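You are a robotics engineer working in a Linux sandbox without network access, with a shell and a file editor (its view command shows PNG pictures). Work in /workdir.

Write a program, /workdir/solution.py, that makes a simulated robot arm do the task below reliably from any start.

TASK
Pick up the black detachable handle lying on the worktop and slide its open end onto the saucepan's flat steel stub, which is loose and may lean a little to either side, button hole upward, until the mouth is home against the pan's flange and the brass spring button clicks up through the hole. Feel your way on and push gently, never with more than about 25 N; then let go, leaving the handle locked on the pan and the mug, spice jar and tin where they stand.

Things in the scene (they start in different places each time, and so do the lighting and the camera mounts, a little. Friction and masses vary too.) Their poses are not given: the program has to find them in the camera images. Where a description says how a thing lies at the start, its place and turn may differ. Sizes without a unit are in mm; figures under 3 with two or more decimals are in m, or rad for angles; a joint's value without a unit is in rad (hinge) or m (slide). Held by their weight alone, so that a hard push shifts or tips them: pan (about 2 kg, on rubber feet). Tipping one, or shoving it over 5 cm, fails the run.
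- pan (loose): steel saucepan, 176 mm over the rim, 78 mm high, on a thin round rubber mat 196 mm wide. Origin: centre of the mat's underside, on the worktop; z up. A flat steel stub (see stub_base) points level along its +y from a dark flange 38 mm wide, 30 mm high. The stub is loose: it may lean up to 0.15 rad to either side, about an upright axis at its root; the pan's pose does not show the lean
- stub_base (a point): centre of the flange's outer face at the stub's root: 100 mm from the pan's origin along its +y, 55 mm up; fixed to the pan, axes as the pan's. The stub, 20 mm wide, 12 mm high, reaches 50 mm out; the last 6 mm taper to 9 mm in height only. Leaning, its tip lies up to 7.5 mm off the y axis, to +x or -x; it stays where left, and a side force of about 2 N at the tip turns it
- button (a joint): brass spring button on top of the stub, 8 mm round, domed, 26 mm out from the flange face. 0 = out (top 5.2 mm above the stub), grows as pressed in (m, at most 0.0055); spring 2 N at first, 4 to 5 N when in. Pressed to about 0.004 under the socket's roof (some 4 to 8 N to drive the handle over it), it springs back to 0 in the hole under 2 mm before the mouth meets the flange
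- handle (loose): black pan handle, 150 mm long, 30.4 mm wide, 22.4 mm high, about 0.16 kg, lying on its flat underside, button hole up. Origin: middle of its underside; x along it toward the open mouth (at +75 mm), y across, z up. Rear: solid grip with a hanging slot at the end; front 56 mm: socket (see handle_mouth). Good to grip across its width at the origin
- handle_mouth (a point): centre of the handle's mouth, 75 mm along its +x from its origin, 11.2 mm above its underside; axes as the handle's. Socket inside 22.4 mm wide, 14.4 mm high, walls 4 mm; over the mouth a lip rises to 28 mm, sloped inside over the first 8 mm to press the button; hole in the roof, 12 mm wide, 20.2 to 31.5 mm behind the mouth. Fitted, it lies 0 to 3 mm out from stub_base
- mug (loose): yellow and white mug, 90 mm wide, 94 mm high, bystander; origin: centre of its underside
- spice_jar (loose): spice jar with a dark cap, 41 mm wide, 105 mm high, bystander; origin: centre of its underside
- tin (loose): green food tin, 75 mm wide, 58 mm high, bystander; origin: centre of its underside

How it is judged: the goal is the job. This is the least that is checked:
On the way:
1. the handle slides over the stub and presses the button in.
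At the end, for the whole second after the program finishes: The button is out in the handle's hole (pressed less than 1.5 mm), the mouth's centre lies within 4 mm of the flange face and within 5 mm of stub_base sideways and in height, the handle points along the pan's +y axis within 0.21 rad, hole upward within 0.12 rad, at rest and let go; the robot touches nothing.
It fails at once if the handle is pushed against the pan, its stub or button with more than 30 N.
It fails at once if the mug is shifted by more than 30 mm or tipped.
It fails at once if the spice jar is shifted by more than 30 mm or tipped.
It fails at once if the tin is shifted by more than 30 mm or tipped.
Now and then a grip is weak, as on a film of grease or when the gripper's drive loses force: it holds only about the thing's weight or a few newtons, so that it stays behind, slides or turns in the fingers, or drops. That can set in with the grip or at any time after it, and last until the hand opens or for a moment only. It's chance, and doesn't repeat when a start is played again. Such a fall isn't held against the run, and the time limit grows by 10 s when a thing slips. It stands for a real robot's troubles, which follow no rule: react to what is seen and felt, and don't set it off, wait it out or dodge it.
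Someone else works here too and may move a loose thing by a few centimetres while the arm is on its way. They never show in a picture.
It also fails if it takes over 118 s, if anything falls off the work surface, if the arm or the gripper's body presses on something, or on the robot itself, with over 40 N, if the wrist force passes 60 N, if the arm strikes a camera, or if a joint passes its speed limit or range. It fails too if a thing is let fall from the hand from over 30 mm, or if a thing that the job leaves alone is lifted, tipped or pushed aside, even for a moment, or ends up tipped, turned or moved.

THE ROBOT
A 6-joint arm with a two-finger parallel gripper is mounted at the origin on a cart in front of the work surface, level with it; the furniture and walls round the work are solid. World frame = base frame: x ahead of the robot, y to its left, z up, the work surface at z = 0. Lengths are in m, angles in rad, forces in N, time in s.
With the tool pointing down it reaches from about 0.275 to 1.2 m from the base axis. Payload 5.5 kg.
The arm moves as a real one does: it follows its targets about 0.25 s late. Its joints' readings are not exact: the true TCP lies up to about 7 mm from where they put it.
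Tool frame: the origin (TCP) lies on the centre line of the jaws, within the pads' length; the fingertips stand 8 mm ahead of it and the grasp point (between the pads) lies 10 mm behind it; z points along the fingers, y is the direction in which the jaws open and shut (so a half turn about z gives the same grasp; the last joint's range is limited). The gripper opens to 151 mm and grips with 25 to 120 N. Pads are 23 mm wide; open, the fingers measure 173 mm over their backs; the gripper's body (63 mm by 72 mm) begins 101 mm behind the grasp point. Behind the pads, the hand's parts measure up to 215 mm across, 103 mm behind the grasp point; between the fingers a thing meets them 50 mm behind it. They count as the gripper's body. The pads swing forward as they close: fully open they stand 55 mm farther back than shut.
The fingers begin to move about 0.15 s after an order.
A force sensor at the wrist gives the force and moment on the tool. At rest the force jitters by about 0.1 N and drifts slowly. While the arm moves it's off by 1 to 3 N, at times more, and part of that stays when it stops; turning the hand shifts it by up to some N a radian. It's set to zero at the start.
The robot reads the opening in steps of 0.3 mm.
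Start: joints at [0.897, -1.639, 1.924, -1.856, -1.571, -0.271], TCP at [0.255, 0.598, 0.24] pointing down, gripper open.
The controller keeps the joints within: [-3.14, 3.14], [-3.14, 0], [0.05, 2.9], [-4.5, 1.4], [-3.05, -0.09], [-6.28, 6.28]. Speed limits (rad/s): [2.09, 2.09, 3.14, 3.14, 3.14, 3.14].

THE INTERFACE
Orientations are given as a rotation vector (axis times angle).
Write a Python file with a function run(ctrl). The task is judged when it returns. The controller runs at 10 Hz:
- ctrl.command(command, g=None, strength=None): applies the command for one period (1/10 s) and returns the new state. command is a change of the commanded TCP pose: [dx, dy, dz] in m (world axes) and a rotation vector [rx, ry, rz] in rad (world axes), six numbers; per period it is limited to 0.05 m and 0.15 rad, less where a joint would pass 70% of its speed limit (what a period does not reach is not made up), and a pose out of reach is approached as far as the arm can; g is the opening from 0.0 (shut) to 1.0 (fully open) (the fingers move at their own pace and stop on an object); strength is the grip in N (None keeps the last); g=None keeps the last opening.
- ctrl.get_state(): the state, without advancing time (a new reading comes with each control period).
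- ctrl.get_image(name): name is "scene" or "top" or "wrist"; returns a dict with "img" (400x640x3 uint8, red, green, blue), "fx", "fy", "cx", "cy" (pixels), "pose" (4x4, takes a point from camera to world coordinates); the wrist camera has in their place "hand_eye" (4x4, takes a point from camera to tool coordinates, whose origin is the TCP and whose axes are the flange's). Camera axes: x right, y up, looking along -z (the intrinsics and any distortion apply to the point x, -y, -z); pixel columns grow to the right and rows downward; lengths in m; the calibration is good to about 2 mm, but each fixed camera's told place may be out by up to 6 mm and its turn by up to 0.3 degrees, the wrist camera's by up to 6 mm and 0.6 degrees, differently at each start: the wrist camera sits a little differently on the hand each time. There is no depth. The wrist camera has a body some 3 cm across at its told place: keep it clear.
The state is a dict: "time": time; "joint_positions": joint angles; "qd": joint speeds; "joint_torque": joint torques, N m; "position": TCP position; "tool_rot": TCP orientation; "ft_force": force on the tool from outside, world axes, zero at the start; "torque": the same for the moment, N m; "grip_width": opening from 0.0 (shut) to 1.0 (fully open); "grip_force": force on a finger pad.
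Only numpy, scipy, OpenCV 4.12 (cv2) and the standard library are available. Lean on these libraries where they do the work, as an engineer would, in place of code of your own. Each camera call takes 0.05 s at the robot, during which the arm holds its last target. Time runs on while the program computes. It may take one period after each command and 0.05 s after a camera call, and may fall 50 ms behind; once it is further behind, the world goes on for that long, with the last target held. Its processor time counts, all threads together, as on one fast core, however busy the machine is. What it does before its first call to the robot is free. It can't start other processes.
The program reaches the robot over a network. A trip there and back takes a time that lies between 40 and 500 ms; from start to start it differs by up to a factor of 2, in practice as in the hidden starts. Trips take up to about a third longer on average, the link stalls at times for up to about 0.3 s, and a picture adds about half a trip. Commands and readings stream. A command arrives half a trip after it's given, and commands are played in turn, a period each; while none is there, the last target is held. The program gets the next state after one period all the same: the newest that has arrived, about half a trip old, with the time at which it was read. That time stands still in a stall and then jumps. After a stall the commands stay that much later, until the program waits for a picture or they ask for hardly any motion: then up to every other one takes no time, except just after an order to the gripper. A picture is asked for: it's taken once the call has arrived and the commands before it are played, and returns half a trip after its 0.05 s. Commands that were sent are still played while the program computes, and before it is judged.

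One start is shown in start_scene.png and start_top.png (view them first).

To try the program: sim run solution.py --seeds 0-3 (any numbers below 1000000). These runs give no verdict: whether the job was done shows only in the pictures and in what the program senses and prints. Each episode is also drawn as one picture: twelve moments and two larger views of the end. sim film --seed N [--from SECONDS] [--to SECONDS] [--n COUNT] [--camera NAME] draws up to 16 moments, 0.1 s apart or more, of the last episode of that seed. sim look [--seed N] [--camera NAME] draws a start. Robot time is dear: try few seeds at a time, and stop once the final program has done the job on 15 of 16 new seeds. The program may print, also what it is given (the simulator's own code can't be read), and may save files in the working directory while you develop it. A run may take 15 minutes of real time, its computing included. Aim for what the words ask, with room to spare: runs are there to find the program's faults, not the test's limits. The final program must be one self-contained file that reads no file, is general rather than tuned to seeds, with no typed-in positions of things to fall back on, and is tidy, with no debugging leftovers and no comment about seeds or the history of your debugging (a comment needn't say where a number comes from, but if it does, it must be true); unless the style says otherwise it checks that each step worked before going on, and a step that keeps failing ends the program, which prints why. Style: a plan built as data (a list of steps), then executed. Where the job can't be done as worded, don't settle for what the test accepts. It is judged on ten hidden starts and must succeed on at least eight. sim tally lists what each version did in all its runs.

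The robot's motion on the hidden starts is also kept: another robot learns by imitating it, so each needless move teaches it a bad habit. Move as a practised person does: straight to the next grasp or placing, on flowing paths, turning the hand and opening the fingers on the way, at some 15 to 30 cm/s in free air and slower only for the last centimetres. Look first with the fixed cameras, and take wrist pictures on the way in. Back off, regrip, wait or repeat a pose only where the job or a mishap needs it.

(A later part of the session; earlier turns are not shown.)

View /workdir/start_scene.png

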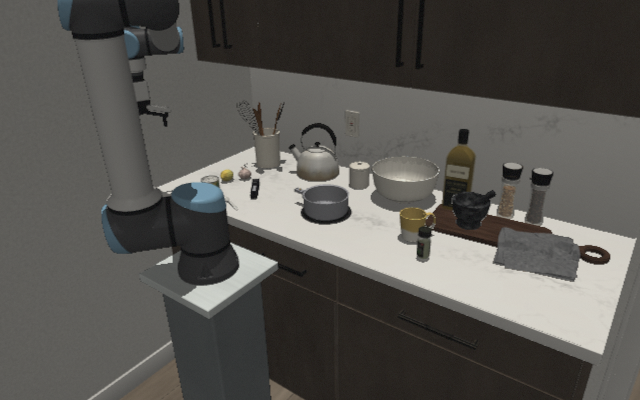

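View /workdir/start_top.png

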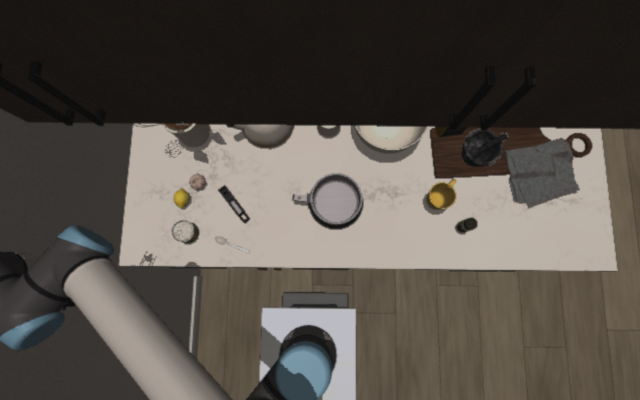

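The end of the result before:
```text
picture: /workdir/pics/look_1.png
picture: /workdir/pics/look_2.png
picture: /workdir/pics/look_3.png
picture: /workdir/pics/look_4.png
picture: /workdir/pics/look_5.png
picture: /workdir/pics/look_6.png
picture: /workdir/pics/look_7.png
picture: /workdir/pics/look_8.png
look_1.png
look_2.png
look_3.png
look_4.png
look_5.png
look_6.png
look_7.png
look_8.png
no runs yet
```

```bash
cd /workdir; python3 -c "
import cv2,numpy as np
ims=[cv2.imread(f'pics/look_{i}.png') for i in range(1,9)]
print([i.shape for i in ims])
cv2.imwrite('m.png',np.vstack([np.hstack(ims[i:i+2]) for i in (0,2,4)]))
"
```

View /workdir/m.png

View /workdir/pics/look_7.png

View /workdir/pics/look_8.png

```text
[(400, 640, 3), (400, 640, 3), (400, 640, 3), (400, 640, 3), (400, 640, 3), (400, 640, 3), (400, 640, 3), (400, 640, 3)]
```

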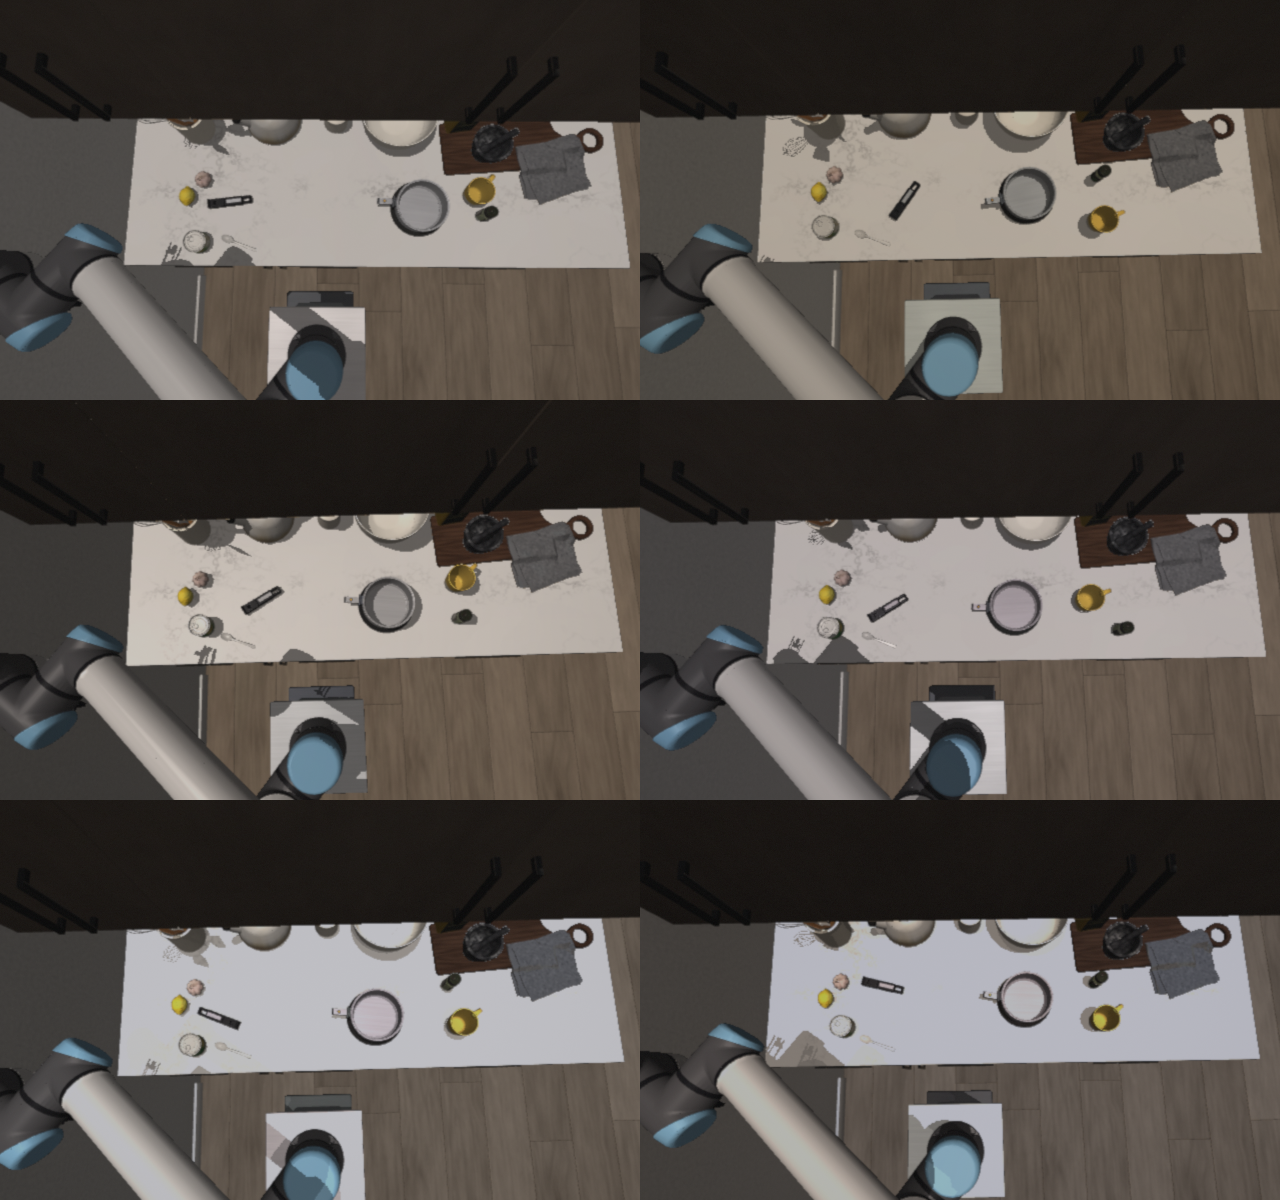

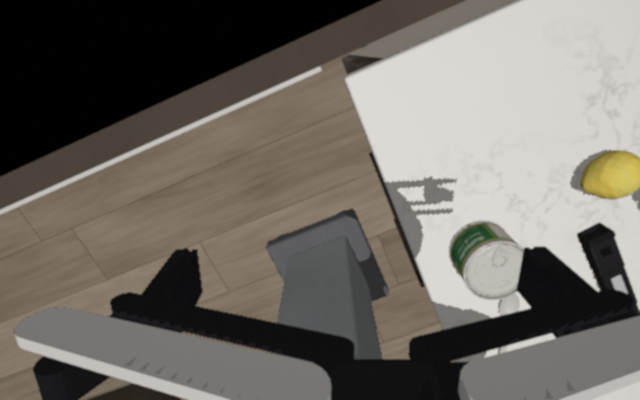

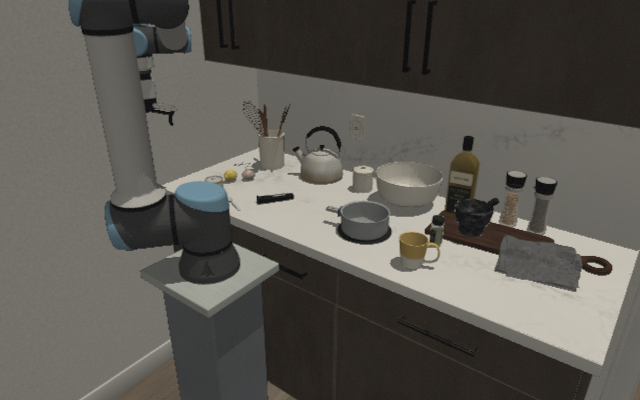

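```bash
cd /workdir; mkdir -p d; cat > p0.py <<'E'
import numpy as np, pickle, time, os
def run(ctrl):
    np.set_printoptions(precision=4,suppress=True)
    s=ctrl.get_state(); print(s)
    out={'s':s}
    for n in ('top','scene','wrist'):
        im=ctrl.get_image(n); out[n]=im
        print(n,{k:v for k,v in im.items() if k!='img'}, ctrl.get_state()['time'])
    for i in range(5):
        print(ctrl.command([0]*6)['time'])
    k=len([f for f in os.listdir('d') if f.startswith('st')])
    pickle.dump(out,open(f'd/st{k}.pkl','wb'))
E
sim run p0.py --seeds 0-1; ls d
```

```text
seed 0: ran (3.85 s)
  peaks (forces smoothed over 0.04 s; joint_speed as a share of its limit): {'wrist_N': 0.03, 'joint_speed': 0.0}
  printed:
    {'time': 0.0, 'joint_positions': array([ 0.897 , -1.6387,  1.9242, -1.8563, -1.5708, -0.271 ]), 'qd': array([ 0.0008, -0.0001, -0.0004, -0.0014,  0.    , -0.0004]), 'joint_torque': array([  0.02  , -40.6577, -47.0586,  -4.5317,  -0.0057,   0.01  ]), 'position': array([0.2548, 0.598 , 0.24  ]), 'tool_rot': array([ 2.6209,  1.7322, -0.    ]), 'ft_force': array([0., 0., 0.]), 'torque': array([-0.    , -0.0005,  0.0003]), 'grip_force': 0.0, 'grip_width': 0.9990716180371354}
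    top {'fx': 396.2025832006875, 'fy': 396.2025832006875, 'cx': 326.13509635876153, 'cy': 205.26043600907832, 'pose': array([[ 0.0026,  0.9851, -0.1718,  0.2602],
           [-1.    ,  0.003 ,  0.0018, -0.0266],
           [ 0.0023,  0.1718,  0.9851,  1.3624],
           [ 0.    ,  0.    ,  0.    ,  1.    ]])} 0.4333
    scene {'fx': 486.54384108101374, 'fy': 486.54384108101374, 'cx': 313.0177917095334, 'cy': 198.31182145289063, 'pose': array([[ 0.6034,  0.3588, -0.7122, -0.8411],
           [-0.7969,  0.2379, -0.5553, -1.076 ],
           [-0.0298,  0.9026,  0.4295,  0.8514],
           [ 0.    ,  0.    ,  0.    ,  1.    ]])} 1.0417
    wrist {'fx': 400.3421595266485, 'fy': 400.3421595266485, 'cx': 326.3517611215689, 'cy': 198.59459581261723, 'hand_eye': array([[ 0.0005,  0.9402,  0.3406,  0.0918],
           [ 1.    , -0.0002, -0.0009, -0.0134],
           [-0.0008,  0.3406, -0.9402, -0.2156],
           [ 0.    ,  0.    ,  0.    ,  1.    ]])} 1.6583
    1.7583
    1.8667
    1.9667
    2.0667
    2.1583
seed 1: ran (3.24 s)
  peaks (forces smoothed over 0.04 s; joint_speed as a share of its limit): {'wrist_N': 0.03, 'joint_speed': 0.0}
  printed:
    {'time': 0.0, 'joint_positions': array([ 0.897 , -1.6387,  1.9242, -1.8563, -1.5708, -0.271 ]), 'qd': array([-0.    ,  0.0005, -0.0003, -0.001 ,  0.0023,  0.0006]), 'joint_torque': array([  0.0254, -40.69  , -47.0464,  -4.5281,   0.0216,   0.0231]), 'position': array([0.2548, 0.598 , 0.24  ]), 'tool_rot': array([-2.6209, -1.7322, -0.    ]), 'ft_force': array([0., 0., 0.]), 'torque': array([0.0061, 0.004 , 0.0023]), 'grip_force': 0.0, 'grip_width': 0.9990716180371354}
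    top {'fx': 396.2025832006875, 'fy': 396.2025832006875, 'cx': 326.13509635876153, 'cy': 205.26043600907832, 'pose': array([[-0.0191,  0.9889, -0.1476,  0.2599],
           [-0.9998, -0.0183,  0.0066, -0.0372],
           [ 0.0038,  0.1477,  0.989 ,  1.3579],
           [ 0.    ,  0.    ,  0.    ,  1.    ]])} 0.3083
    scene {'fx': 486.54384108101374, 'fy': 486.54384108101374, 'cx': 313.0177917095334, 'cy': 198.31182145289063, 'pose': array([[ 0.6122,  0.34  , -0.7139, -0.8249],
           [-0.7907,  0.2589, -0.5548, -1.0576],
           [-0.0038,  0.9041,  0.4273,  0.854 ],
           [ 0.    ,  0.    ,  0.    ,  1.    ]])} 0.7417
    wrist {'fx': 400.3421595266485, 'fy': 400.3421595266485, 'cx': 326.3517611215689, 'cy': 198.59459581261723, 'hand_eye': array([[ 0.0005,  0.9402,  0.3406,  0.0918],
           [ 1.    , -0.0002, -0.0009, -0.0134],
           [-0.0008,  0.3406, -0.9402, -0.2156],
           [ 0.    ,  0.    ,  0.    ,  1.    ]])} 1.1833
    1.2833
    1.3833
    1.4833
    1.5833
    1.6833
seed 0 drawn, picture: /workdir/pics/film_2_0.png
seed 1 drawn, picture: /workdir/pics/film_2_1.png
2 run
st0.pkl
st1.pkl
```

```bash
cd /workdir; python3 -c "
import cv2,numpy as np
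ims=[cv2.imread(f'pics/look_{i}.png')[150:260,170:450] for i in range(1,7)]
ims=[cv2.resize(i,None,fx=3,fy=3,interpolation=cv2.INTER_CUBIC) for i in ims]
cv2.imwrite('m.png',np.vstack([np.hstack(ims[i:i+2]) for i in (0,2,4)]))
"
```

View /workdir/m.png

View /workdir/pics/film_2_0.png

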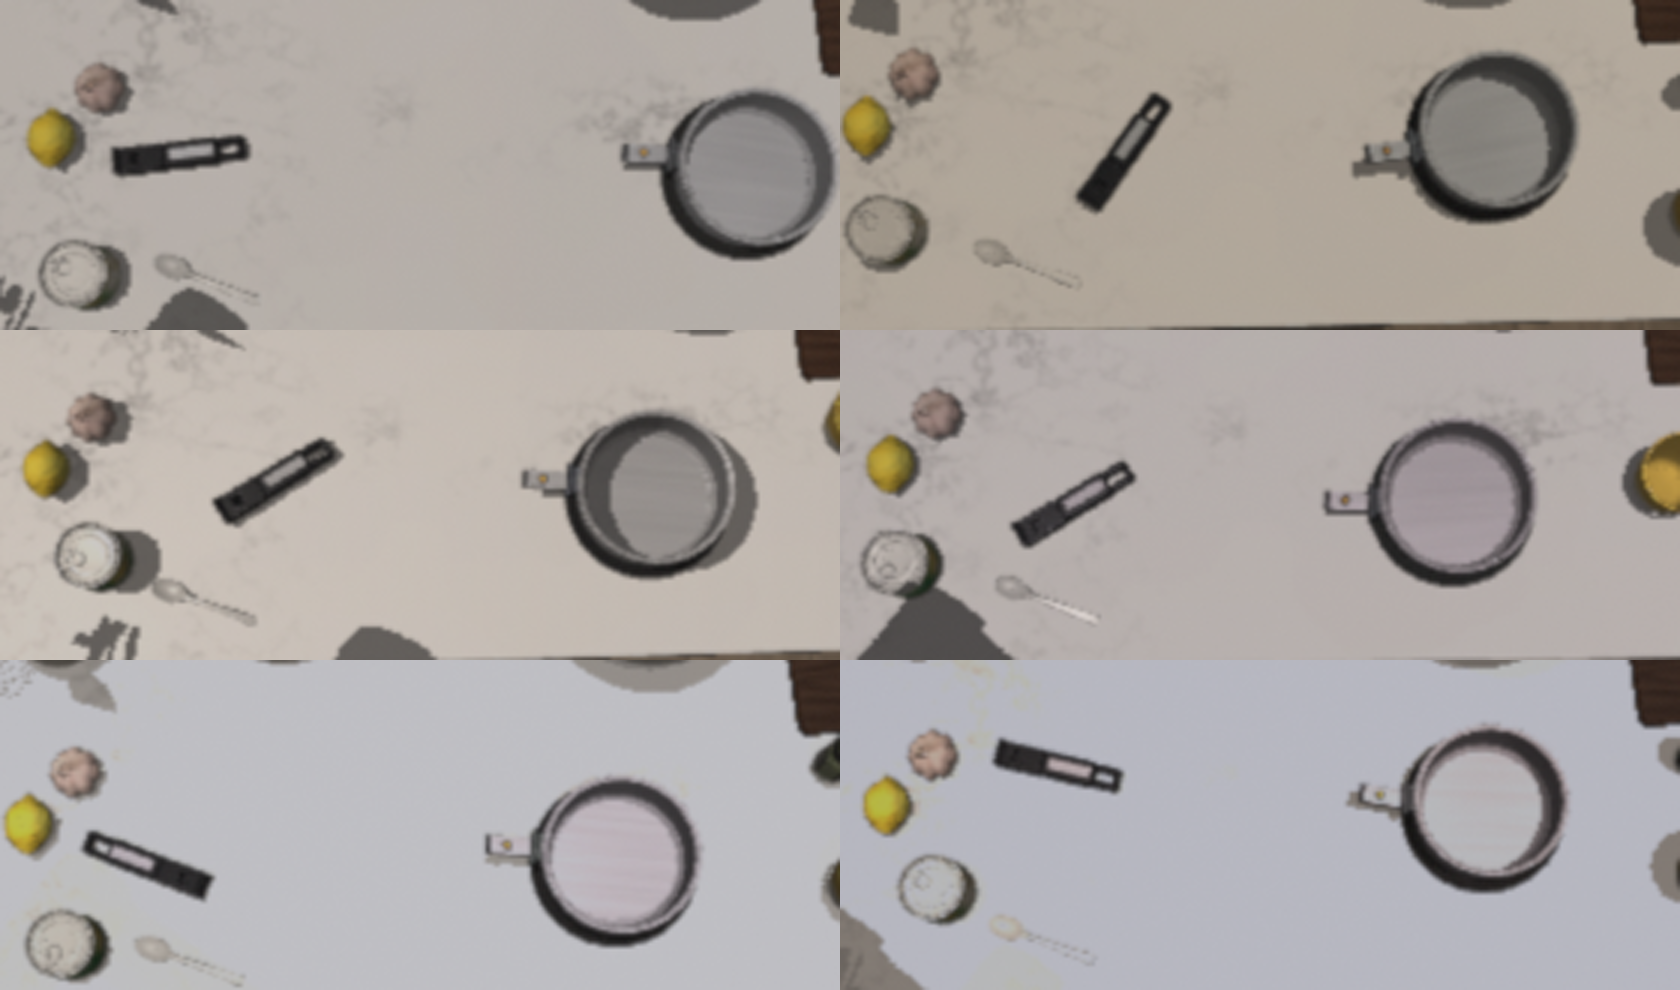

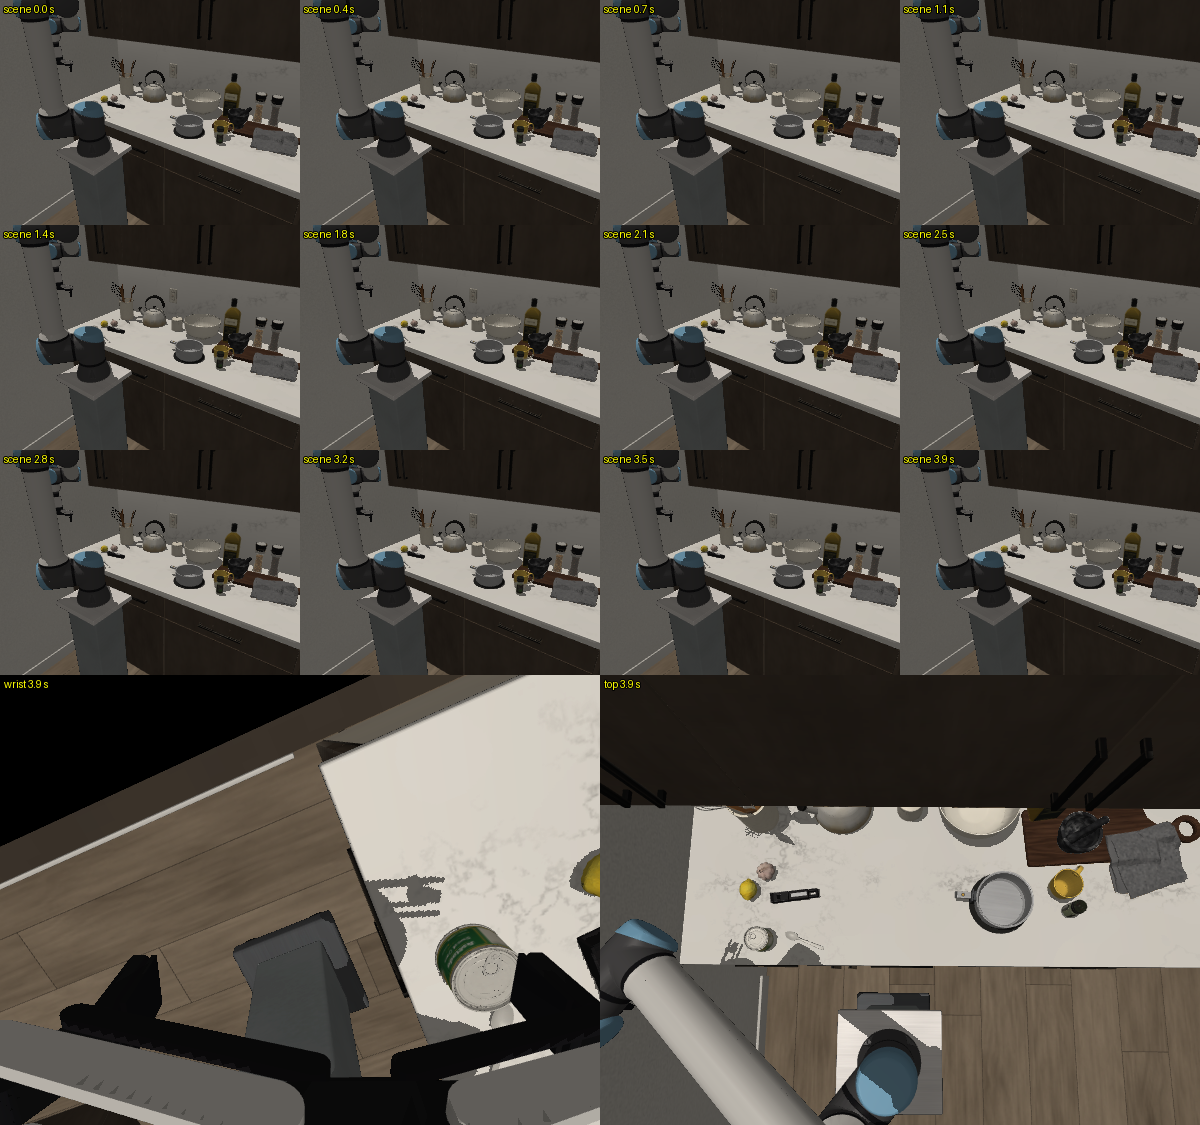

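```bash
cd /workdir; cat > g.py <<'E'
import pickle,numpy as np,cv2
np.set_printoptions(precision=4,suppress=True)
d=pickle.load(open('d/st0.pkl','rb'))
def ray(c,u,v):
    return c['pose'][:3,3],c['pose'][:3,:3]@np.array([(u-c['cx'])/c['fx'],-(v-c['cy'])/c['fy'],-1])
cv2.imwrite('m.png',np.vstack([cv2.resize((255*(d[n]['img'][...,::-1]/255)**.5).astype('u1'),None,fx=2,fy=2) for n in('scene','top')]))
def fk(q,D):
    d1,a2,a3,d4,d5,d6=D
    T=np.diag([-1.,-1,1,1]);o=[]
    for t,dd,a,al in zip(q,[d1,0,0,d4,d5,d6],[0,-a2,-a3,0,0,0],[np.pi/2,0,0,np.pi/2,-np.pi/2,0]):
        c,s,ca,sa=np.cos(t),np.sin(t),np.cos(al),np.sin(al)
        T=T@np.array([[c,-s*ca,s*sa,a*c],[s,c*ca,-c*sa,a*s],[0,sa,ca,dd],[0,0,0,1]]);o.append(T[:3,3])
    return np.array(o)
print(fk(d['s']['joint_positions'],[.1807,.6127,.57155,.17415,.11985,.11655]))
o,r=ray(d['top'],320,121); o2,r2=ray(d['scene'],420,88)
t=np.linalg.solve(np.array([r[[0,2]],-r2[[0,2]]]).T,(o2-o)[[0,2]]);print(o+t[0]*r,o2+t[1]*r2)
for u,v in [(125,265),(628,267),(188,196),(204,179),(196,241),(230,202),(420,208),(275,143)]:
    o,r=ray(d['top'],u,v);print(u,v,o-r*o[2]/r[2])
E
python3 g.py
```

View /workdir/m.png

```text
[[ 0.      0.      0.1807]
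 [-0.0259 -0.0325  0.792 ]
 [ 0.3162  0.3961  0.631 ]
 [ 0.1802  0.5047  0.631 ]
 [ 0.2549  0.5984  0.631 ]
 [ 0.2549  0.5984  0.5145]]
[ 0.5746 -0.0329  0.5166] [ 0.5746 -0.393   0.5166]
125 265 [0.2709 0.6378 0.    ]
628 267 [ 0.2316 -1.0673  0.    ]
188 196 [0.5039 0.4326 0.    ]
204 179 [0.5632 0.3787 0.    ]
196 241 [0.3474 0.4003 0.    ]
230 202 [0.4801 0.2866 0.    ]
420 208 [ 0.4469 -0.3713  0.    ]
275 143 [0.6891 0.1307 0.    ]
```

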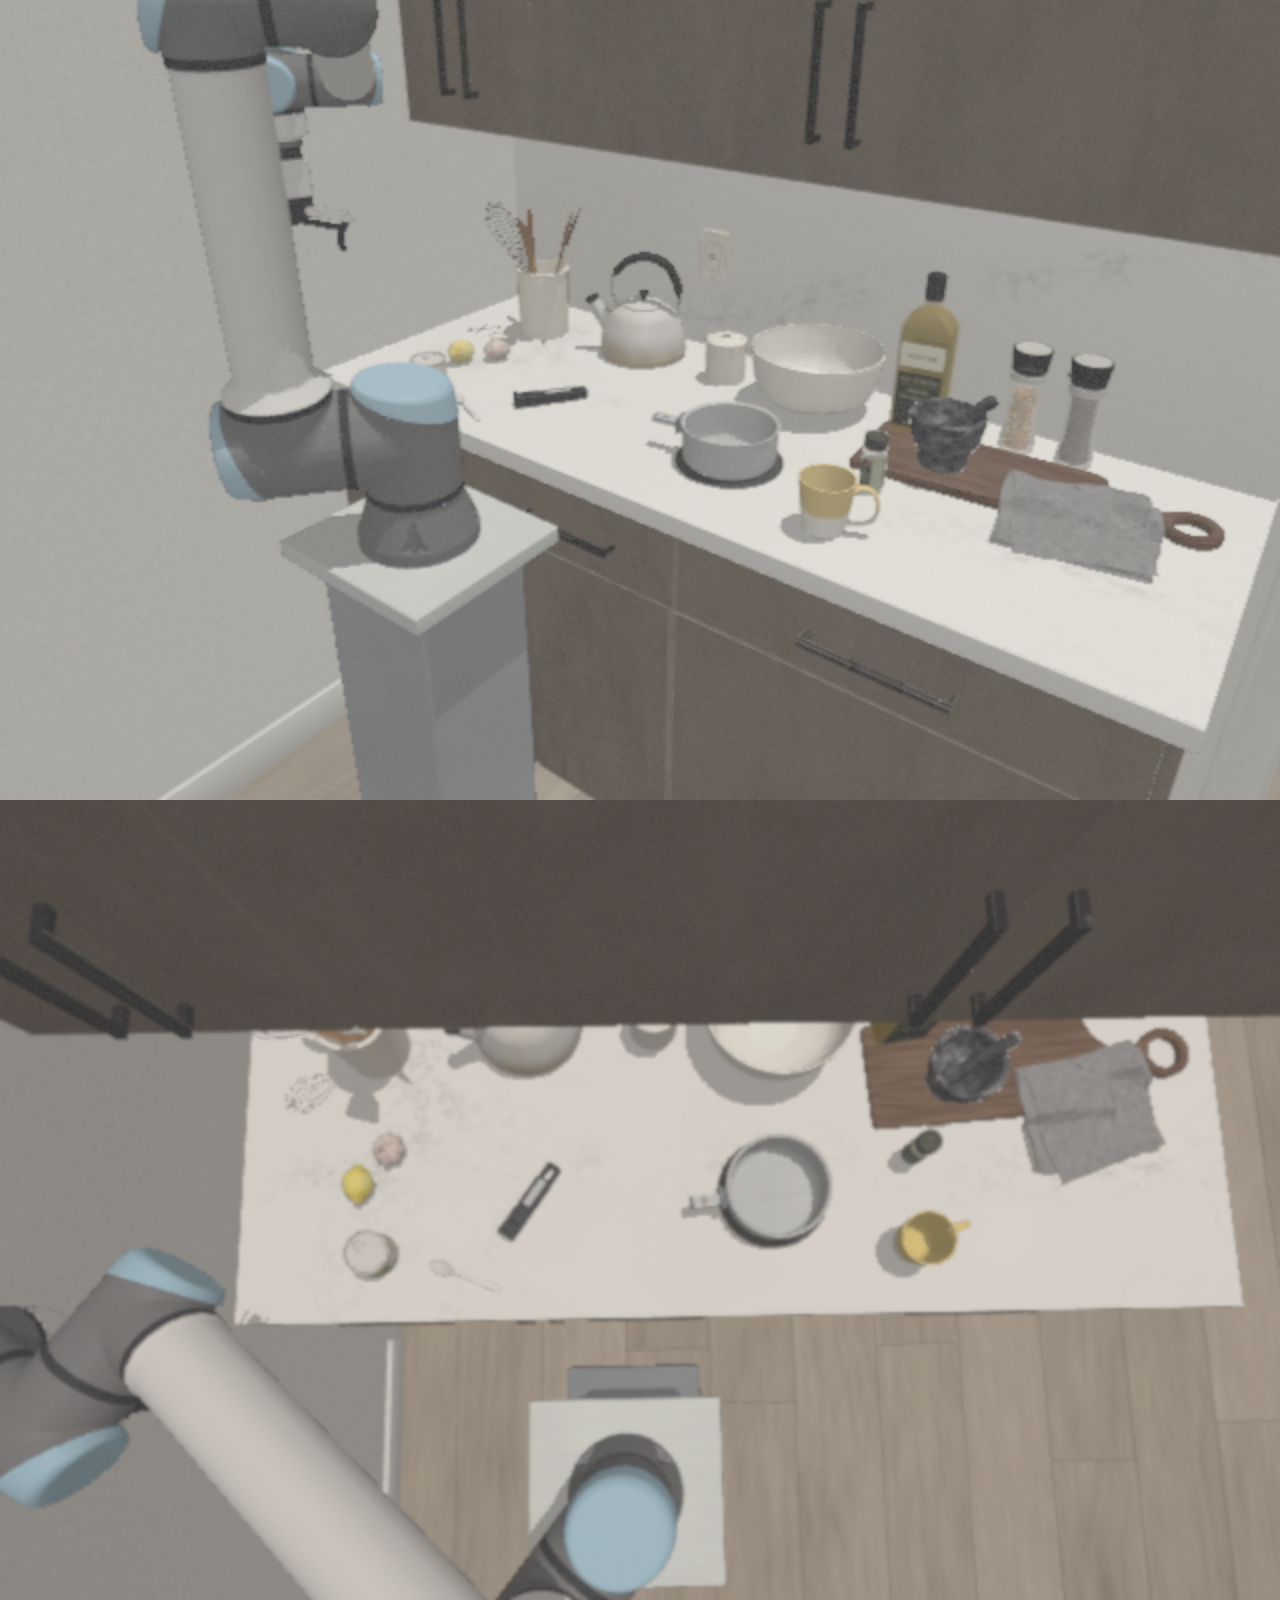

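```bash
cd /workdir; for s in $(seq 6 25); do sim look --seed $s --camera top >/dev/null; done; ls pics | wc -l
cat > g.py <<'E'
import pickle,numpy as np,cv2
np.set_printoptions(precision=4,suppress=True)
d=pickle.load(open('d/st0.pkl','rb'))
def ray(c,u,v):
    return c['pose'][:3,3],c['pose'][:3,:3]@np.array([(u-c['cx'])/c['fx'],-(v-c['cy'])/c['fy'],-1])
print(d['top']['pose'])
for p in [(205,60),(420,93),(639,126)]:
  o,r=ray(d['top'],320,112.5); o2,r2=ray(d['scene'],*p)
  t=np.linalg.solve(np.array([r[[0,2]],-r2[[0,2]]]).T,(o2-o)[[0,2]]);print(o+t[0]*r,o2+t[1]*r2)
for u,v in [(118,261),(620,252),(178,192),(194,175),(264,201),(386,196)]:
    o,r=ray(d['top'],u,v);print(u,v,o-r*o[2]/r[2])
ims=[cv2.imread(f'pics/look_{i}.png')[100:280,110:520] for i in range(9,29)]
cv2.imwrite('m.png',np.vstack([np.hstack(ims[i:i+4]) for i in range(0,20,4)]))
E
python3 g.py
```

View /workdir/m.png

```text
30
[[-0.0191  0.9889 -0.1476  0.2599]
 [-0.9998 -0.0183  0.0066 -0.0372]
 [ 0.0038  0.1477  0.989   1.3579]
 [ 0.      0.      0.      1.    ]]
[ 0.6027 -0.0331  0.4954] [0.6027 0.6436 0.4954]
[ 0.6033 -0.0331  0.494 ] [ 0.6033 -0.3809  0.494 ]
[ 0.6029 -0.0331  0.4949] [ 0.6029 -0.9805  0.4949]
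118 261 [0.2847 0.6622 0.    ]
620 252 [ 0.2826 -1.0466  0.    ]
178 192 [0.5187 0.4678 0.    ]
194 175 [0.5782 0.4141 0.    ]
264 201 [0.4815 0.1689 0.    ]
386 196 [ 0.4912 -0.2552  0.    ]
```

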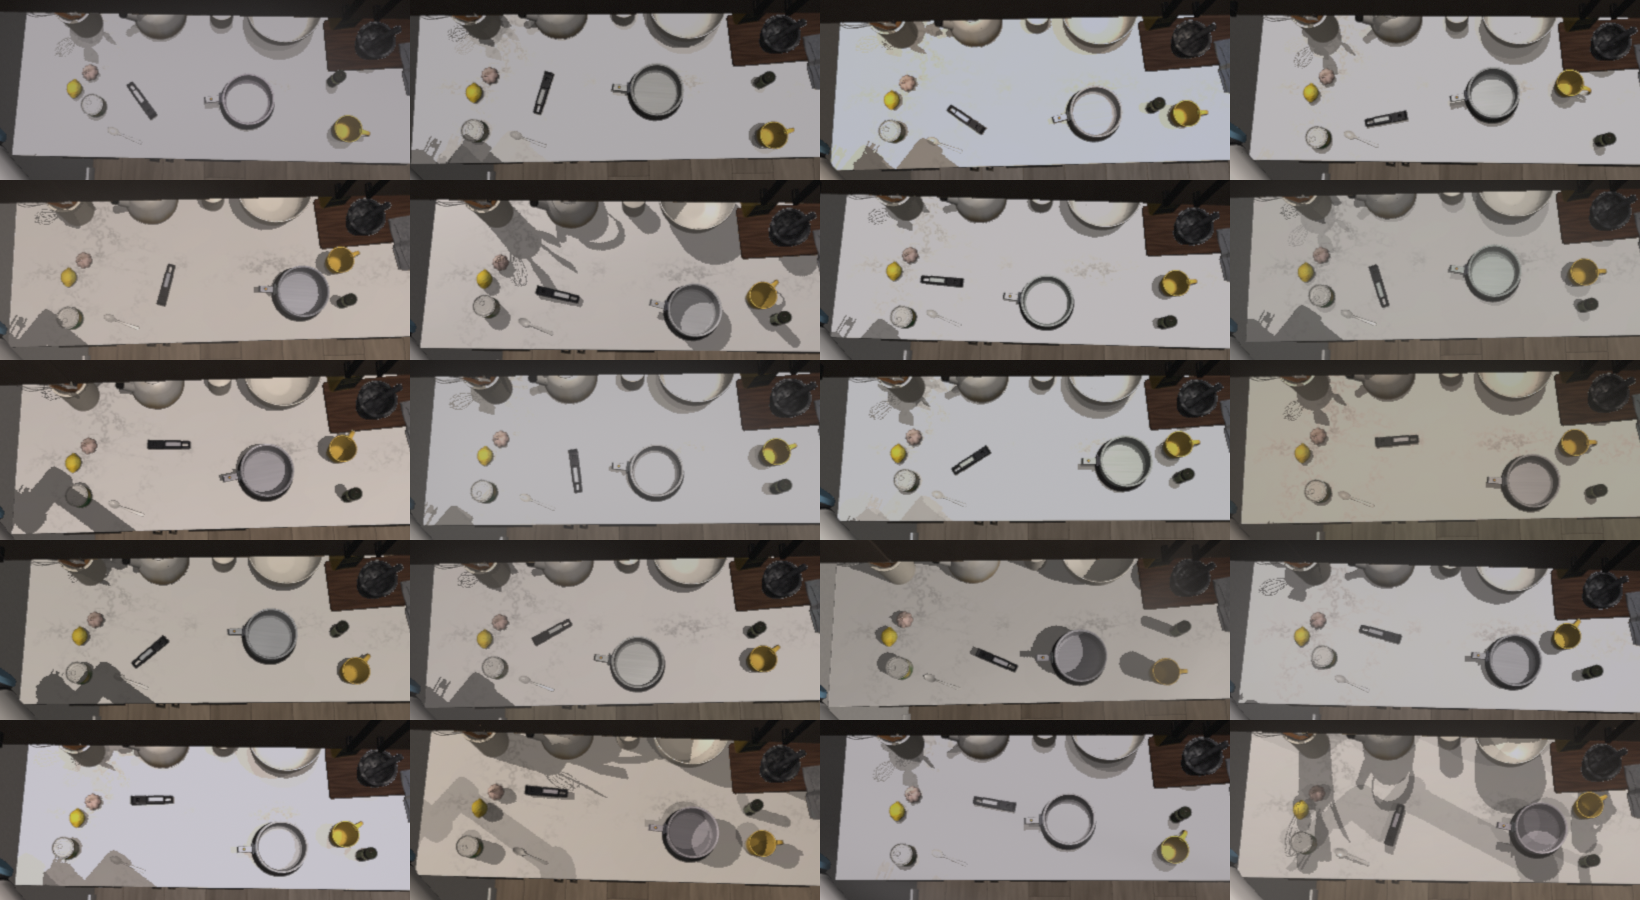

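```bash
cd /workdir; cat > co.py <<'E'
import numpy as np, cv2
from scipy.spatial.transform import Rotation as Rot
def project(c,P):
    T=c['pose']; q=(P-T[:3,3])@T[:3,:3]
    return np.stack([c['cx']+c['fx']*q[...,0]/-q[...,2], c['cy']+c['fy']*q[...,1]/q[...,2]],-1)
def plan(c,img,z,x0,x1,y0,y1,res):
    X,Y=np.meshgrid(np.arange(x0,x1,res),np.arange(y0,y1,res))
    uv=project(c,np.dstack([X,Y,0*X+z])).astype('f4')
    return cv2.remap(img,uv[...,0],uv[...,1],cv2.INTER_LINEAR,borderMode=cv2.BORDER_REPLICATE),X,Y
def coarse(c):
    L=np.log(c['img'].astype('f4').max(2)+10)
    res=.003
    I,X,Y=plan(c,L,.02,.22,.72,-.65,.6,res)
    g=np.arange(-29,30)*res; gx,gy=np.meshgrid(g,g); best=(-1,)
    def box(u,v,a,b,w): return np.clip((np.minimum(np.minimum(u-a,b-u),w-abs(v)))/res+.5,0,1)
    for a in np.arange(0,2*np.pi,np.pi/36):
        u=gx*np.cos(a)+gy*np.sin(a); v=-gx*np.sin(a)+gy*np.cos(a)
        T=1-box(u,v,-.075,.075,.016)+.6*box(u,v,-.04,.012,.007)+.6*box(u,v,-.066,-.05,.005)
        M=(box(u,v,-.085,.085,.028)>.5).astype('f4')
        T=((T-T[M>0].mean())*M).astype('f4'); T/=np.linalg.norm(T)
        n=M.sum()
        s=cv2.filter2D(I,-1,T); m=cv2.filter2D(I,-1,M); v=cv2.filter2D(I*I,-1,M)-m*m/n
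        S=s/np.sqrt(v+n*.1**2)
        k=S.argmax()
        if S.flat[k]>best[0]: best=(S.flat[k],X.flat[k],Y.flat[k],a)
    I,X,Y=plan(c,L,.003,.22,.72,-.65,.6,res)
    g=np.arange(-40,41)*res; r=np.hypot(*np.meshgrid(g,g))
    A=((r>.099)&(r<.108))*1.;B=((r>.089)&(r<.097))*1.
    S=cv2.filter2D(I,-1,A/A.sum()-B/B.sum()); k=S.argmax()
    return best,(S.flat[k],X.flat[k],Y.flat[k])
if __name__=='__main__':
    import pickle,time
    c=pickle.load(open('d/st0.pkl','rb'))['top']; ims=[]
    for i in list(range(1,5))+list(range(9,29)):
        im=cv2.imread(f'pics/look_{i}.png'); c['img']=im[...,::-1]
        t=time.time();h,p=coarse(c);print(i,np.round(h,3),np.round(p,3),round(time.time()-t,2))
        a=project(c,np.array([[h[1],h[2],.02],[h[1]+.1*np.cos(h[3]),h[2]+.1*np.sin(h[3]),.02],[p[1],p[2],0]])).round().astype(int)
        cv2.line(im,a[0],a[1],(0,0,255));cv2.circle(im,a[2],29,(0,255,0))
        ims.append(im[100:280,110:520])
    cv2.imwrite('m.png',np.vstack([np.hstack(ims[i:i+4]) for i in range(0,24,4)]))
E
python3 co.py
```

View /workdir/m.png

```text
1 [0.877 0.481 0.283 1.658] [ 0.725  0.448 -0.365] 5.66
2 [0.889 0.481 0.163 2.531] [ 0.819  0.493 -0.257] 5.22
3 [0.858 0.484 0.172 2.094] [ 0.633  0.46  -0.254] 6.03
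4 [0.892 0.457 0.223 2.094] [ 0.71   0.454 -0.209] 4.76
9 [0.863 0.484 0.211 3.752] [ 0.483  0.472 -0.152] 4.8
10 [0.89  0.511 0.238 6.021] [ 0.844  0.508 -0.146] 5.16
11 [0.862 0.418 0.196 4.102] [ 0.685  0.43  -0.242] 5.18
12 [0.867 0.418 0.16  4.887] [ 0.75   0.496 -0.206] 4.54
13 [0.876 0.469 0.124 2.88 ] [ 0.63   0.43  -0.332] 4.7
14 [0.862 0.433 0.19  1.309] [ 0.674  0.367 -0.269] 5.08
15 [0.865 0.481 0.277 4.625] [ 0.58   0.406 -0.08 ] 7.46
16 [0.882 0.463 0.184 0.262] [ 0.555  0.502 -0.206] 7.11
17 [0.887 0.535 0.115 1.571] [ 0.722  0.436 -0.212] 4.42
18 [0.861 0.445 0.127 0.087] [ 0.53   0.433 -0.146] 4.3
19 [0.85  0.481 0.178 5.236] [ 0.791  0.463 -0.347] 4.37
20 [0.869 0.55  0.124 1.658] [ 0.617  0.397 -0.329] 4.54
21 [0.888 0.442 0.181 5.411] [ 0.719  0.49  -0.23 ] 4.65
22 [0.868 0.511 0.211 2.094] [ 0.491  0.4   -0.083] 5.45
23 [0.866 0.412 0.091 1.134] [ 0.538  0.421 -0.188] 4.73
24 [0.877 0.505 0.181 4.451] [ 0.626  0.4   -0.272] 4.53
25 [0.885 0.553 0.175 1.571] [ 0.624  0.379 -0.26 ] 4.87
26 [0.896 0.583 0.229 1.484] [ 0.55   0.427 -0.266] 4.47
27 [0.866 0.538 0.097 4.538] [ 0.62   0.472 -0.155] 4.38
28 [0.807 0.466 0.13  2.88 ] [ 0.409  0.439 -0.359] 4.36
```

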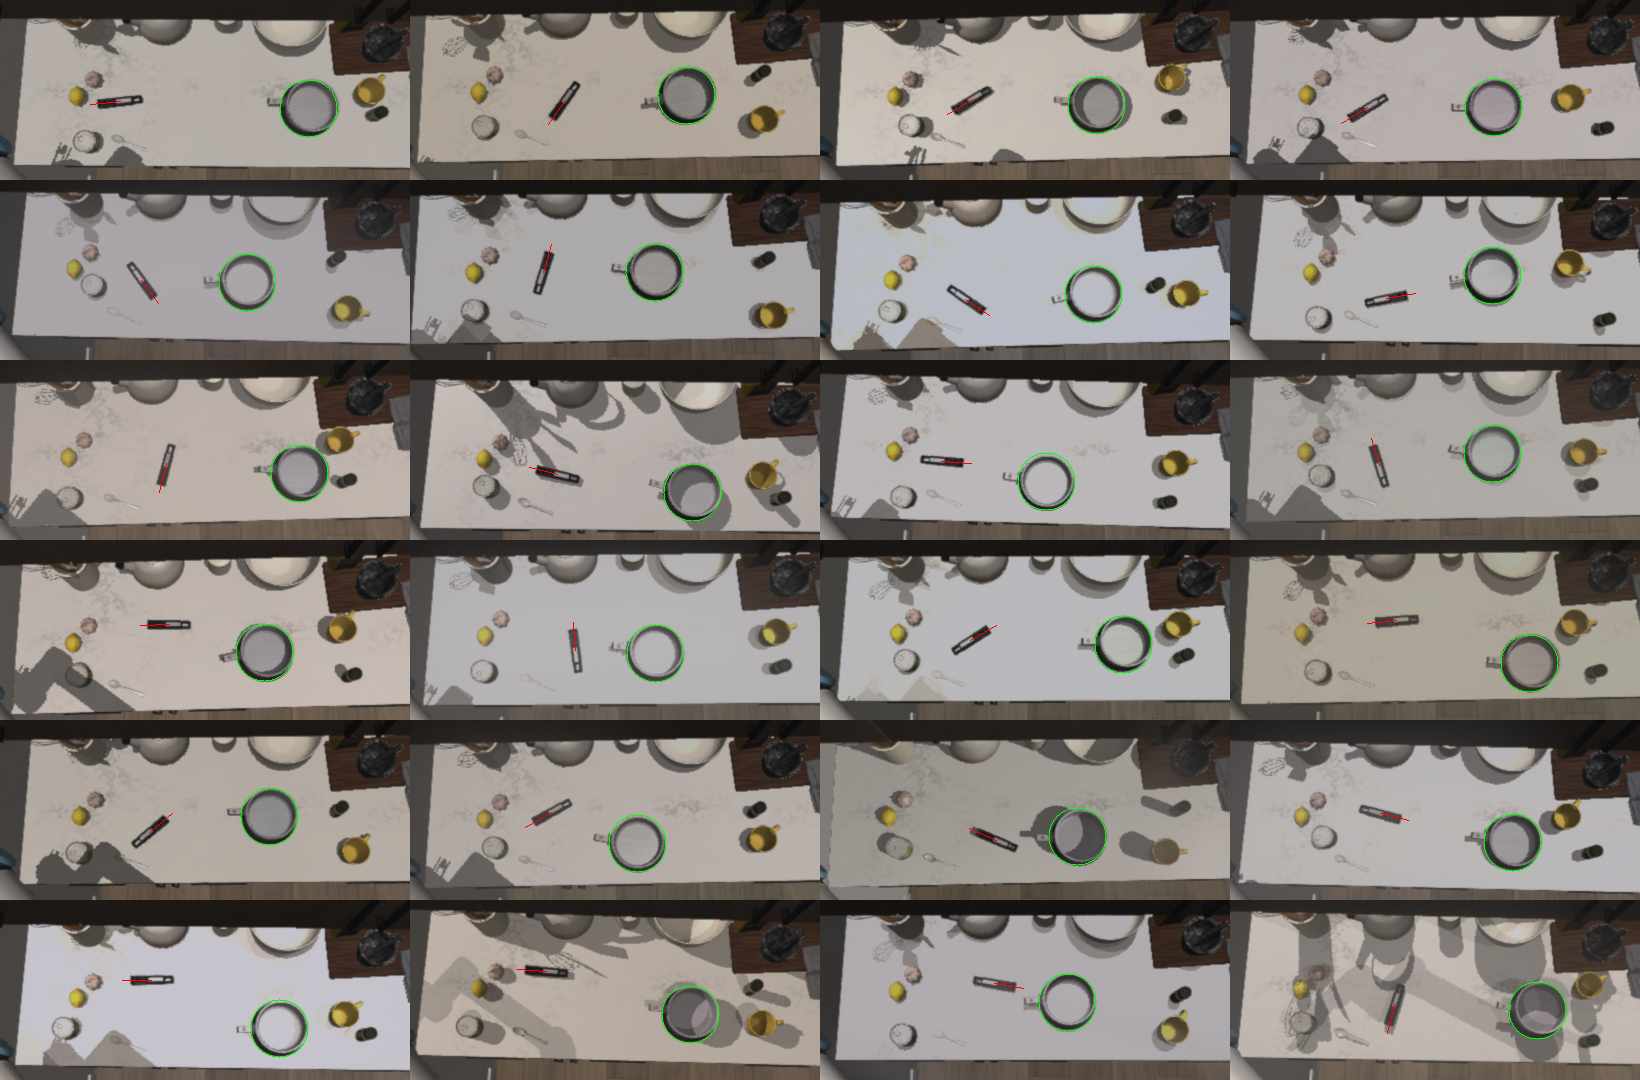

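```bash
cd /workdir; sed '/^if __name__/,$d' co.py > p1.py; cat >> p1.py <<'E'
import pickle
cv2.setNumThreads(1)
def down(y): return Rot.from_euler('z',y)*Rot.from_euler('x',np.pi)
def wrap(a): return (a+np.pi)%(2*np.pi)-np.pi
def run(ctrl):
    np.set_printoptions(precision=4,suppress=True)
    s=ctrl.get_state(); log=[]; pics=[]
    R=Rot.from_rotvec(s['tool_rot']).as_matrix()
    cur=np.r_[s['position'],np.arctan2(R[1,0],R[0,0])]
    def step(t,g=None,st=None):
        nonlocal cur
        d=t-cur; s=ctrl.command([*d[:3],0,0,d[3]],g,st); cur=t.copy(); log.append((cur,s)); return s
    def go(t,g=None,v=.2):
        t=np.array(t,float); t[3]=cur[3]+wrap(t[3]-cur[3]); a=cur.copy()
        n=int(max(np.linalg.norm((t-a)[:3])/v,abs(t-a)[3]/.85,.5)*10)+2
        for i in range(1,n+1): u=i/n; step(a+(t-a)*(3*u*u-2*u**3),g)
    def hold(n,g=None,st=None):
        for i in range(n): step(cur,g,st)
    def pic(name,cam='wrist'):
        im=ctrl.get_image(cam); s=ctrl.get_state(); im['s']=s; im['name']=name; im['cmd']=cur.copy()
        if cam=='wrist':
            T=np.eye(4);T[:3,:3]=Rot.from_rotvec(s['tool_rot']).as_matrix();T[:3,3]=s['position'];im['pose']=T@im['hand_eye'];im['tool']=T
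        pics.append(im); print(name,round(s['time'],2),s['position']-cur[:3],s['ft_force'],s['grip_width'],s['grip_force']); return im
    c=pic('top','top'); pic('scene','scene')
    h,p=coarse(c)
    A,Rr=np.meshgrid(np.pi/2+np.arange(-.6,.6,.01),np.arange(.115,.137,.002))
    P=np.dstack([p[1]+Rr*np.cos(A),p[2]+Rr*np.sin(A),0*A+.064]); uv=project(c,P).astype('f4')
    im=c['img'].astype('f4'); Y=cv2.remap(im[...,0]-im[...,2],uv[...,0],uv[...,1],cv2.INTER_LINEAR); k=Y.argmax()
    b=P.reshape(-1,3)[k]; a=A.flat[k]; e=np.array([np.cos(a),np.sin(a)])
    print(h,p,b,a)
    go([min(h[1],.53),h[2],.09,h[3]],.5); hold(5); pic('hover'); 
    c=pic('top2','top')
    go([min(h[1],.545),h[2],.045,h[3]]); hold(5); w=pic('low')
    L=np.log(w['img'].astype('f4').max(2)+10)
    I,X,Y=plan(w,L,.0224,h[1]-.15,h[1]+.15,h[2]-.15,h[2]+.15,.002)
    gg=np.arange(-45,46)*.002; gx,gy=np.meshgrid(gg,gg); best=(-1e9,)
    for aa in h[3]+np.arange(-.3,.31,.03):
        u=gx*np.cos(aa)+gy*np.sin(aa); v=-gx*np.sin(aa)+gy*np.cos(aa)
        In=((u>.02)&(u<.075)&(abs(v)<.015))*1.; O=((u>.02)&(u<.085)&(abs(v)<.023))*1.-In
        S=cv2.filter2D(I,-1,O/O.sum()-In/In.sum()); S[np.hypot(X-h[1],Y-h[2])>.05]=-9; k=S.argmax()
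        if S.flat[k]>best[0]: best=(S.flat[k],X.flat[k],Y.flat[k],aa)
    print('fine',best); h=best
    go([h[1],h[2],.015,h[3]],v=.05); hold(5); pic('pre'); hold(12,0.,60); pic('grip')
    go([min(h[1],.53),h[2],.1,h[3]]); hold(4); pic('lift')
    go([*(b[:2]+e*(.024+.075+.03)),.1,a+np.pi]); hold(5); pic('A'); pic('scene2','scene');pic('top3','top')
    go([*(b[:2]+e*(.024+.075)),.1,a+np.pi]); hold(5); pic('A2')
    go([*(b[:2]+e*(.024+.075-.04)+[-.035,0]),.1,a+np.pi]); hold(5); pic('A3')
    go([*(b[:2]+e*(.024+.075+.018)),.1,a+np.pi])
    go([*(b[:2]+e*(.024+.075+.018)),.0588,a+np.pi],v=.04); hold(5); pic('B')
    pickle.dump((pics,log),open('d/p1_%d_%d.pkl'%(p[1]*1000,-p[2]*1000),'wb'))
E
sim run p1.py --seeds 0,11,25 || sim run p1.py --seeds 0-1; ls d
```

```text
seed 0: ran (28.57 s, 2.12 s of it while the program computed)
  peaks (forces smoothed over 0.04 s; joint_speed as a share of its limit): {'wrist_N': 14.84, 'joint_speed': 0.49}
  printed:
    top 0.43 [-0.  0. -0.] [-0.0387  0.006  -0.0391] 0.9990716180371354 0.0
    scene 1.04 [0. 0. 0.] [-0.0287 -0.0209  0.1175] 0.9990716180371354 0.0
    (np.float32(0.86857164), np.float64(0.5080000000000002), np.float64(0.3040000000000008), np.float64(1.658062789394613)) (np.float32(0.7164701), np.float64(0.4900000000000002), np.float64(-0.34999999999999976)) [ 0.5042 -0.2218  0.064 ] 1.4607963267948971
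    hover 6.4 [-0.0001  0.0001  0.    ] [-0.3416  0.2897 -0.4156] 0.4995358090185677 0.0
    top2 7.03 [0. 0. 0.] [-0.2765  0.4332 -0.3871] 0.4995358090185677 0.0
    low 8.87 [0.     0.     0.0001] [-0.523   0.1063 -0.0039] 0.4995358090185677 0.0
    fine (np.float32(1.4759697), np.float64(0.5080000000000003), np.float64(0.30200000000000093), np.float64(1.6580627893946127))
    pre 10.88 [0.     0.     0.0001] [-0.3493  0.2263  0.2158] 0.4995358090185677 0.0
    grip 12.71 [0.0008 0.0002 0.0007] [-0.6998  0.0828  8.9645] 0.1831631299734748 60.56540045648717
    lift 14.44 [-0.0001 -0.     -0.0004] [-0.4669  0.1161 -2.1681] 0.18131299734748013 60.12020061270505
    A 19.15 [-0.0002  0.0001 -0.0002] [ 0.0443 -0.9736 -2.1601] 0.18131299734748013 60.12052789324969
    scene2 19.77 [-0.0001  0.0001 -0.0001] [-0.1687 -0.8739 -2.1435] 0.18131299734748013 60.122344375040484
    top3 20.39 [-0.0002  0.0001 -0.0002] [-0.047  -0.904  -2.0281] 0.18131299734748013 60.12199981200126
    A2 22.22 [-0.0002  0.0001 -0.0002] [-0.0645 -0.5905 -1.8921] 0.18131299734748013 60.12499503022809
    A3 24.06 [-0.0001  0.0002 -0.0001] [-0.1781 -1.0792 -2.304 ] 0.18131299734748013 60.13263327474988
    B 26.92 [-0.0001  0.0001 -0.    ] [-0.4191 -1.2681 -2.0659] 0.18131299734748013 60.13272991735505
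seed 11: ran (25.33 s, 1.24 s of it while the program computed)
  peaks (forces smoothed over 0.04 s; joint_speed as a share of its limit): {'wrist_N': 15.68, 'joint_speed': 0.33}
  printed:
    top 0.29 [-0. -0. -0.] [0.0596 0.0366 0.0263] 0.9990716180371354 0.0
    scene 0.7 [-0. -0. -0.] [-0.0869 -0.1736 -0.0182] 0.9990716180371354 0.0
    (np.float32(0.8436923), np.float64(0.4600000000000002), np.float64(0.19600000000000073), np.float64(1.3089969389957472)) (np.float32(0.6565505), np.float64(0.40900000000000014), np.float64(-0.2659999999999997)) [ 0.427  -0.1383  0.064 ] 1.4307963267948969
    hover 5.24 [-0.0001  0.0001  0.    ] [ 0.0811 -0.0972  0.1433] 0.4995358090185677 0.0
    top2 5.66 [ 0. -0. -0.] [ 0.0104 -0.0224  0.0729] 0.4995358090185677 0.0
    low 7.27 [-0.     -0.      0.0001] [-0.0022  0.3512  0.1262] 0.4995358090185677 0.0
    fine (np.float32(1.415083), np.float64(0.4780000000000003), np.float64(0.19200000000000086), np.float64(1.3989969389957468))
    pre 9.2 [-0. -0.  0.] [-0.157  -0.4945  0.3143] 0.4995358090185677 0.0
    grip 10.82 [0.0006 0.     0.0005] [-1.4445 -0.6495  9.2501] 0.18131299734748013 60.83283984080481
    lift 12.33 [-0.0001 -0.     -0.0006] [ 0.2505 -0.4688 -1.5432] 0.18131299734748013 60.79384560260223
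    A 17.04 [-0.0001  0.0001 -0.0002] [-0.2102  0.2344 -1.8462] 0.18131299734748013 60.820625493797706
    scene2 17.46 [-0.0001  0.     -0.0001] [-0.2088  0.1064 -1.8477] 0.18131299734748013 60.819823629644816
    top3 17.87 [-0.0001  0.     -0.0002] [-0.1874  0.1122 -1.6566] 0.18131299734748013 60.82018139655702
    A2 19.48 [-0.0001  0.0001 -0.0002] [ 0.0505  0.3294 -1.5394] 0.18131299734748013 60.81718238849135
    A3 21.1 [-0.      0.0001 -0.0001] [-0.3971  0.3935 -1.4454] 0.18131299734748013 60.81251653027721
    B 23.92 [-0.0001  0.     -0.0001] [-0.1689  0.2392 -1.6065] 0.18131299734748013 60.81425675220089
seed 25: ran (27.92 s, 2.3 s of it while the program computed)
  peaks (forces smoothed over 0.04 s; joint_speed as a share of its limit): {'wrist_N': 19.26, 'joint_speed': 0.48}
  printed:
    top 0.42 [0. 0. 0.] [0.0421 0.0019 0.1024] 0.9990716180371354 0.0
    scene 1.03 [-0. -0.  0.] [-0.0606  0.0375 -0.0154] 0.9990716180371354 0.0
    (np.float32(0.82256573), np.float64(0.4690000000000002), np.float64(0.12100000000000066), np.float64(2.8797932657906435)) (np.float32(0.37589276), np.float64(0.4630000000000002), np.float64(-0.3799999999999998)) [ 0.4669 -0.2491  0.064 ] 1.5407963267948972
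    hover 7.22 [-0.  0.  0.] [-0.3935  0.4431  0.787 ] 0.4995358090185677 0.0
    top2 7.82 [0. 0. 0.] [-0.5672  0.7182  0.8958] 0.4995358090185677 0.0
    low 9.62 [-0.     -0.      0.0001] [-0.2745  0.1713  0.4852] 0.4995358090185677 0.0
    fine (np.float32(1.3463438), np.float64(0.4790000000000003), np.float64(0.1190000000000008), np.float64(2.8197932657906435))
    pre 11.67 [ 0.     -0.      0.0001] [-0.3471  0.1993  0.6838] 0.4995358090185677 0.0
    grip 13.47 [ 0.0007 -0.0001  0.0006] [-2.6217  0.7488 12.3351] 0.18131299734748013 60.550514459609985
    lift 15.18 [-0.0001  0.     -0.0004] [-0.1605  0.2181 -1.5559] 0.18131299734748013 60.794241428375244
    A 18.59 [-0.0001  0.0001 -0.0001] [-0.4158  0.0985 -1.5897] 0.18131299734748013 60.78187823295593
    scene2 19.19 [-0.0001  0.0001 -0.0001] [-0.2775  0.1478 -1.4196] 0.18131299734748013 60.7819390296936
    top3 19.8 [-0.0001  0.0001 -0.0001] [-0.2783  0.1819 -1.5138] 0.18131299734748013 60.78179955482483
    A2 21.62 [-0.0001  0.0001 -0.0001] [-0.2801  0.4239 -1.4868] 0.18131299734748013 60.782310962677
    A3 23.43 [-0.0001  0.0002 -0.0001] [-0.0371  0.1513 -1.5206] 0.18131299734748013 60.78606963157654
    B 26.44 [-0.0001  0.0001 -0.0001] [-0.4185  0.3017 -1.2273] 0.18131299734748013 60.786945819854736
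seed 0 drawn, picture: /workdir/pics/film_5_0.png
seed 11 drawn, picture: /workdir/pics/film_5_11.png
seed 25 drawn, picture: /workdir/pics/film_5_25.png
3 run
p1_409_265.pkl
p1_463_379.pkl
p1_490_349.pkl
st0.pkl
st1.pkl
```

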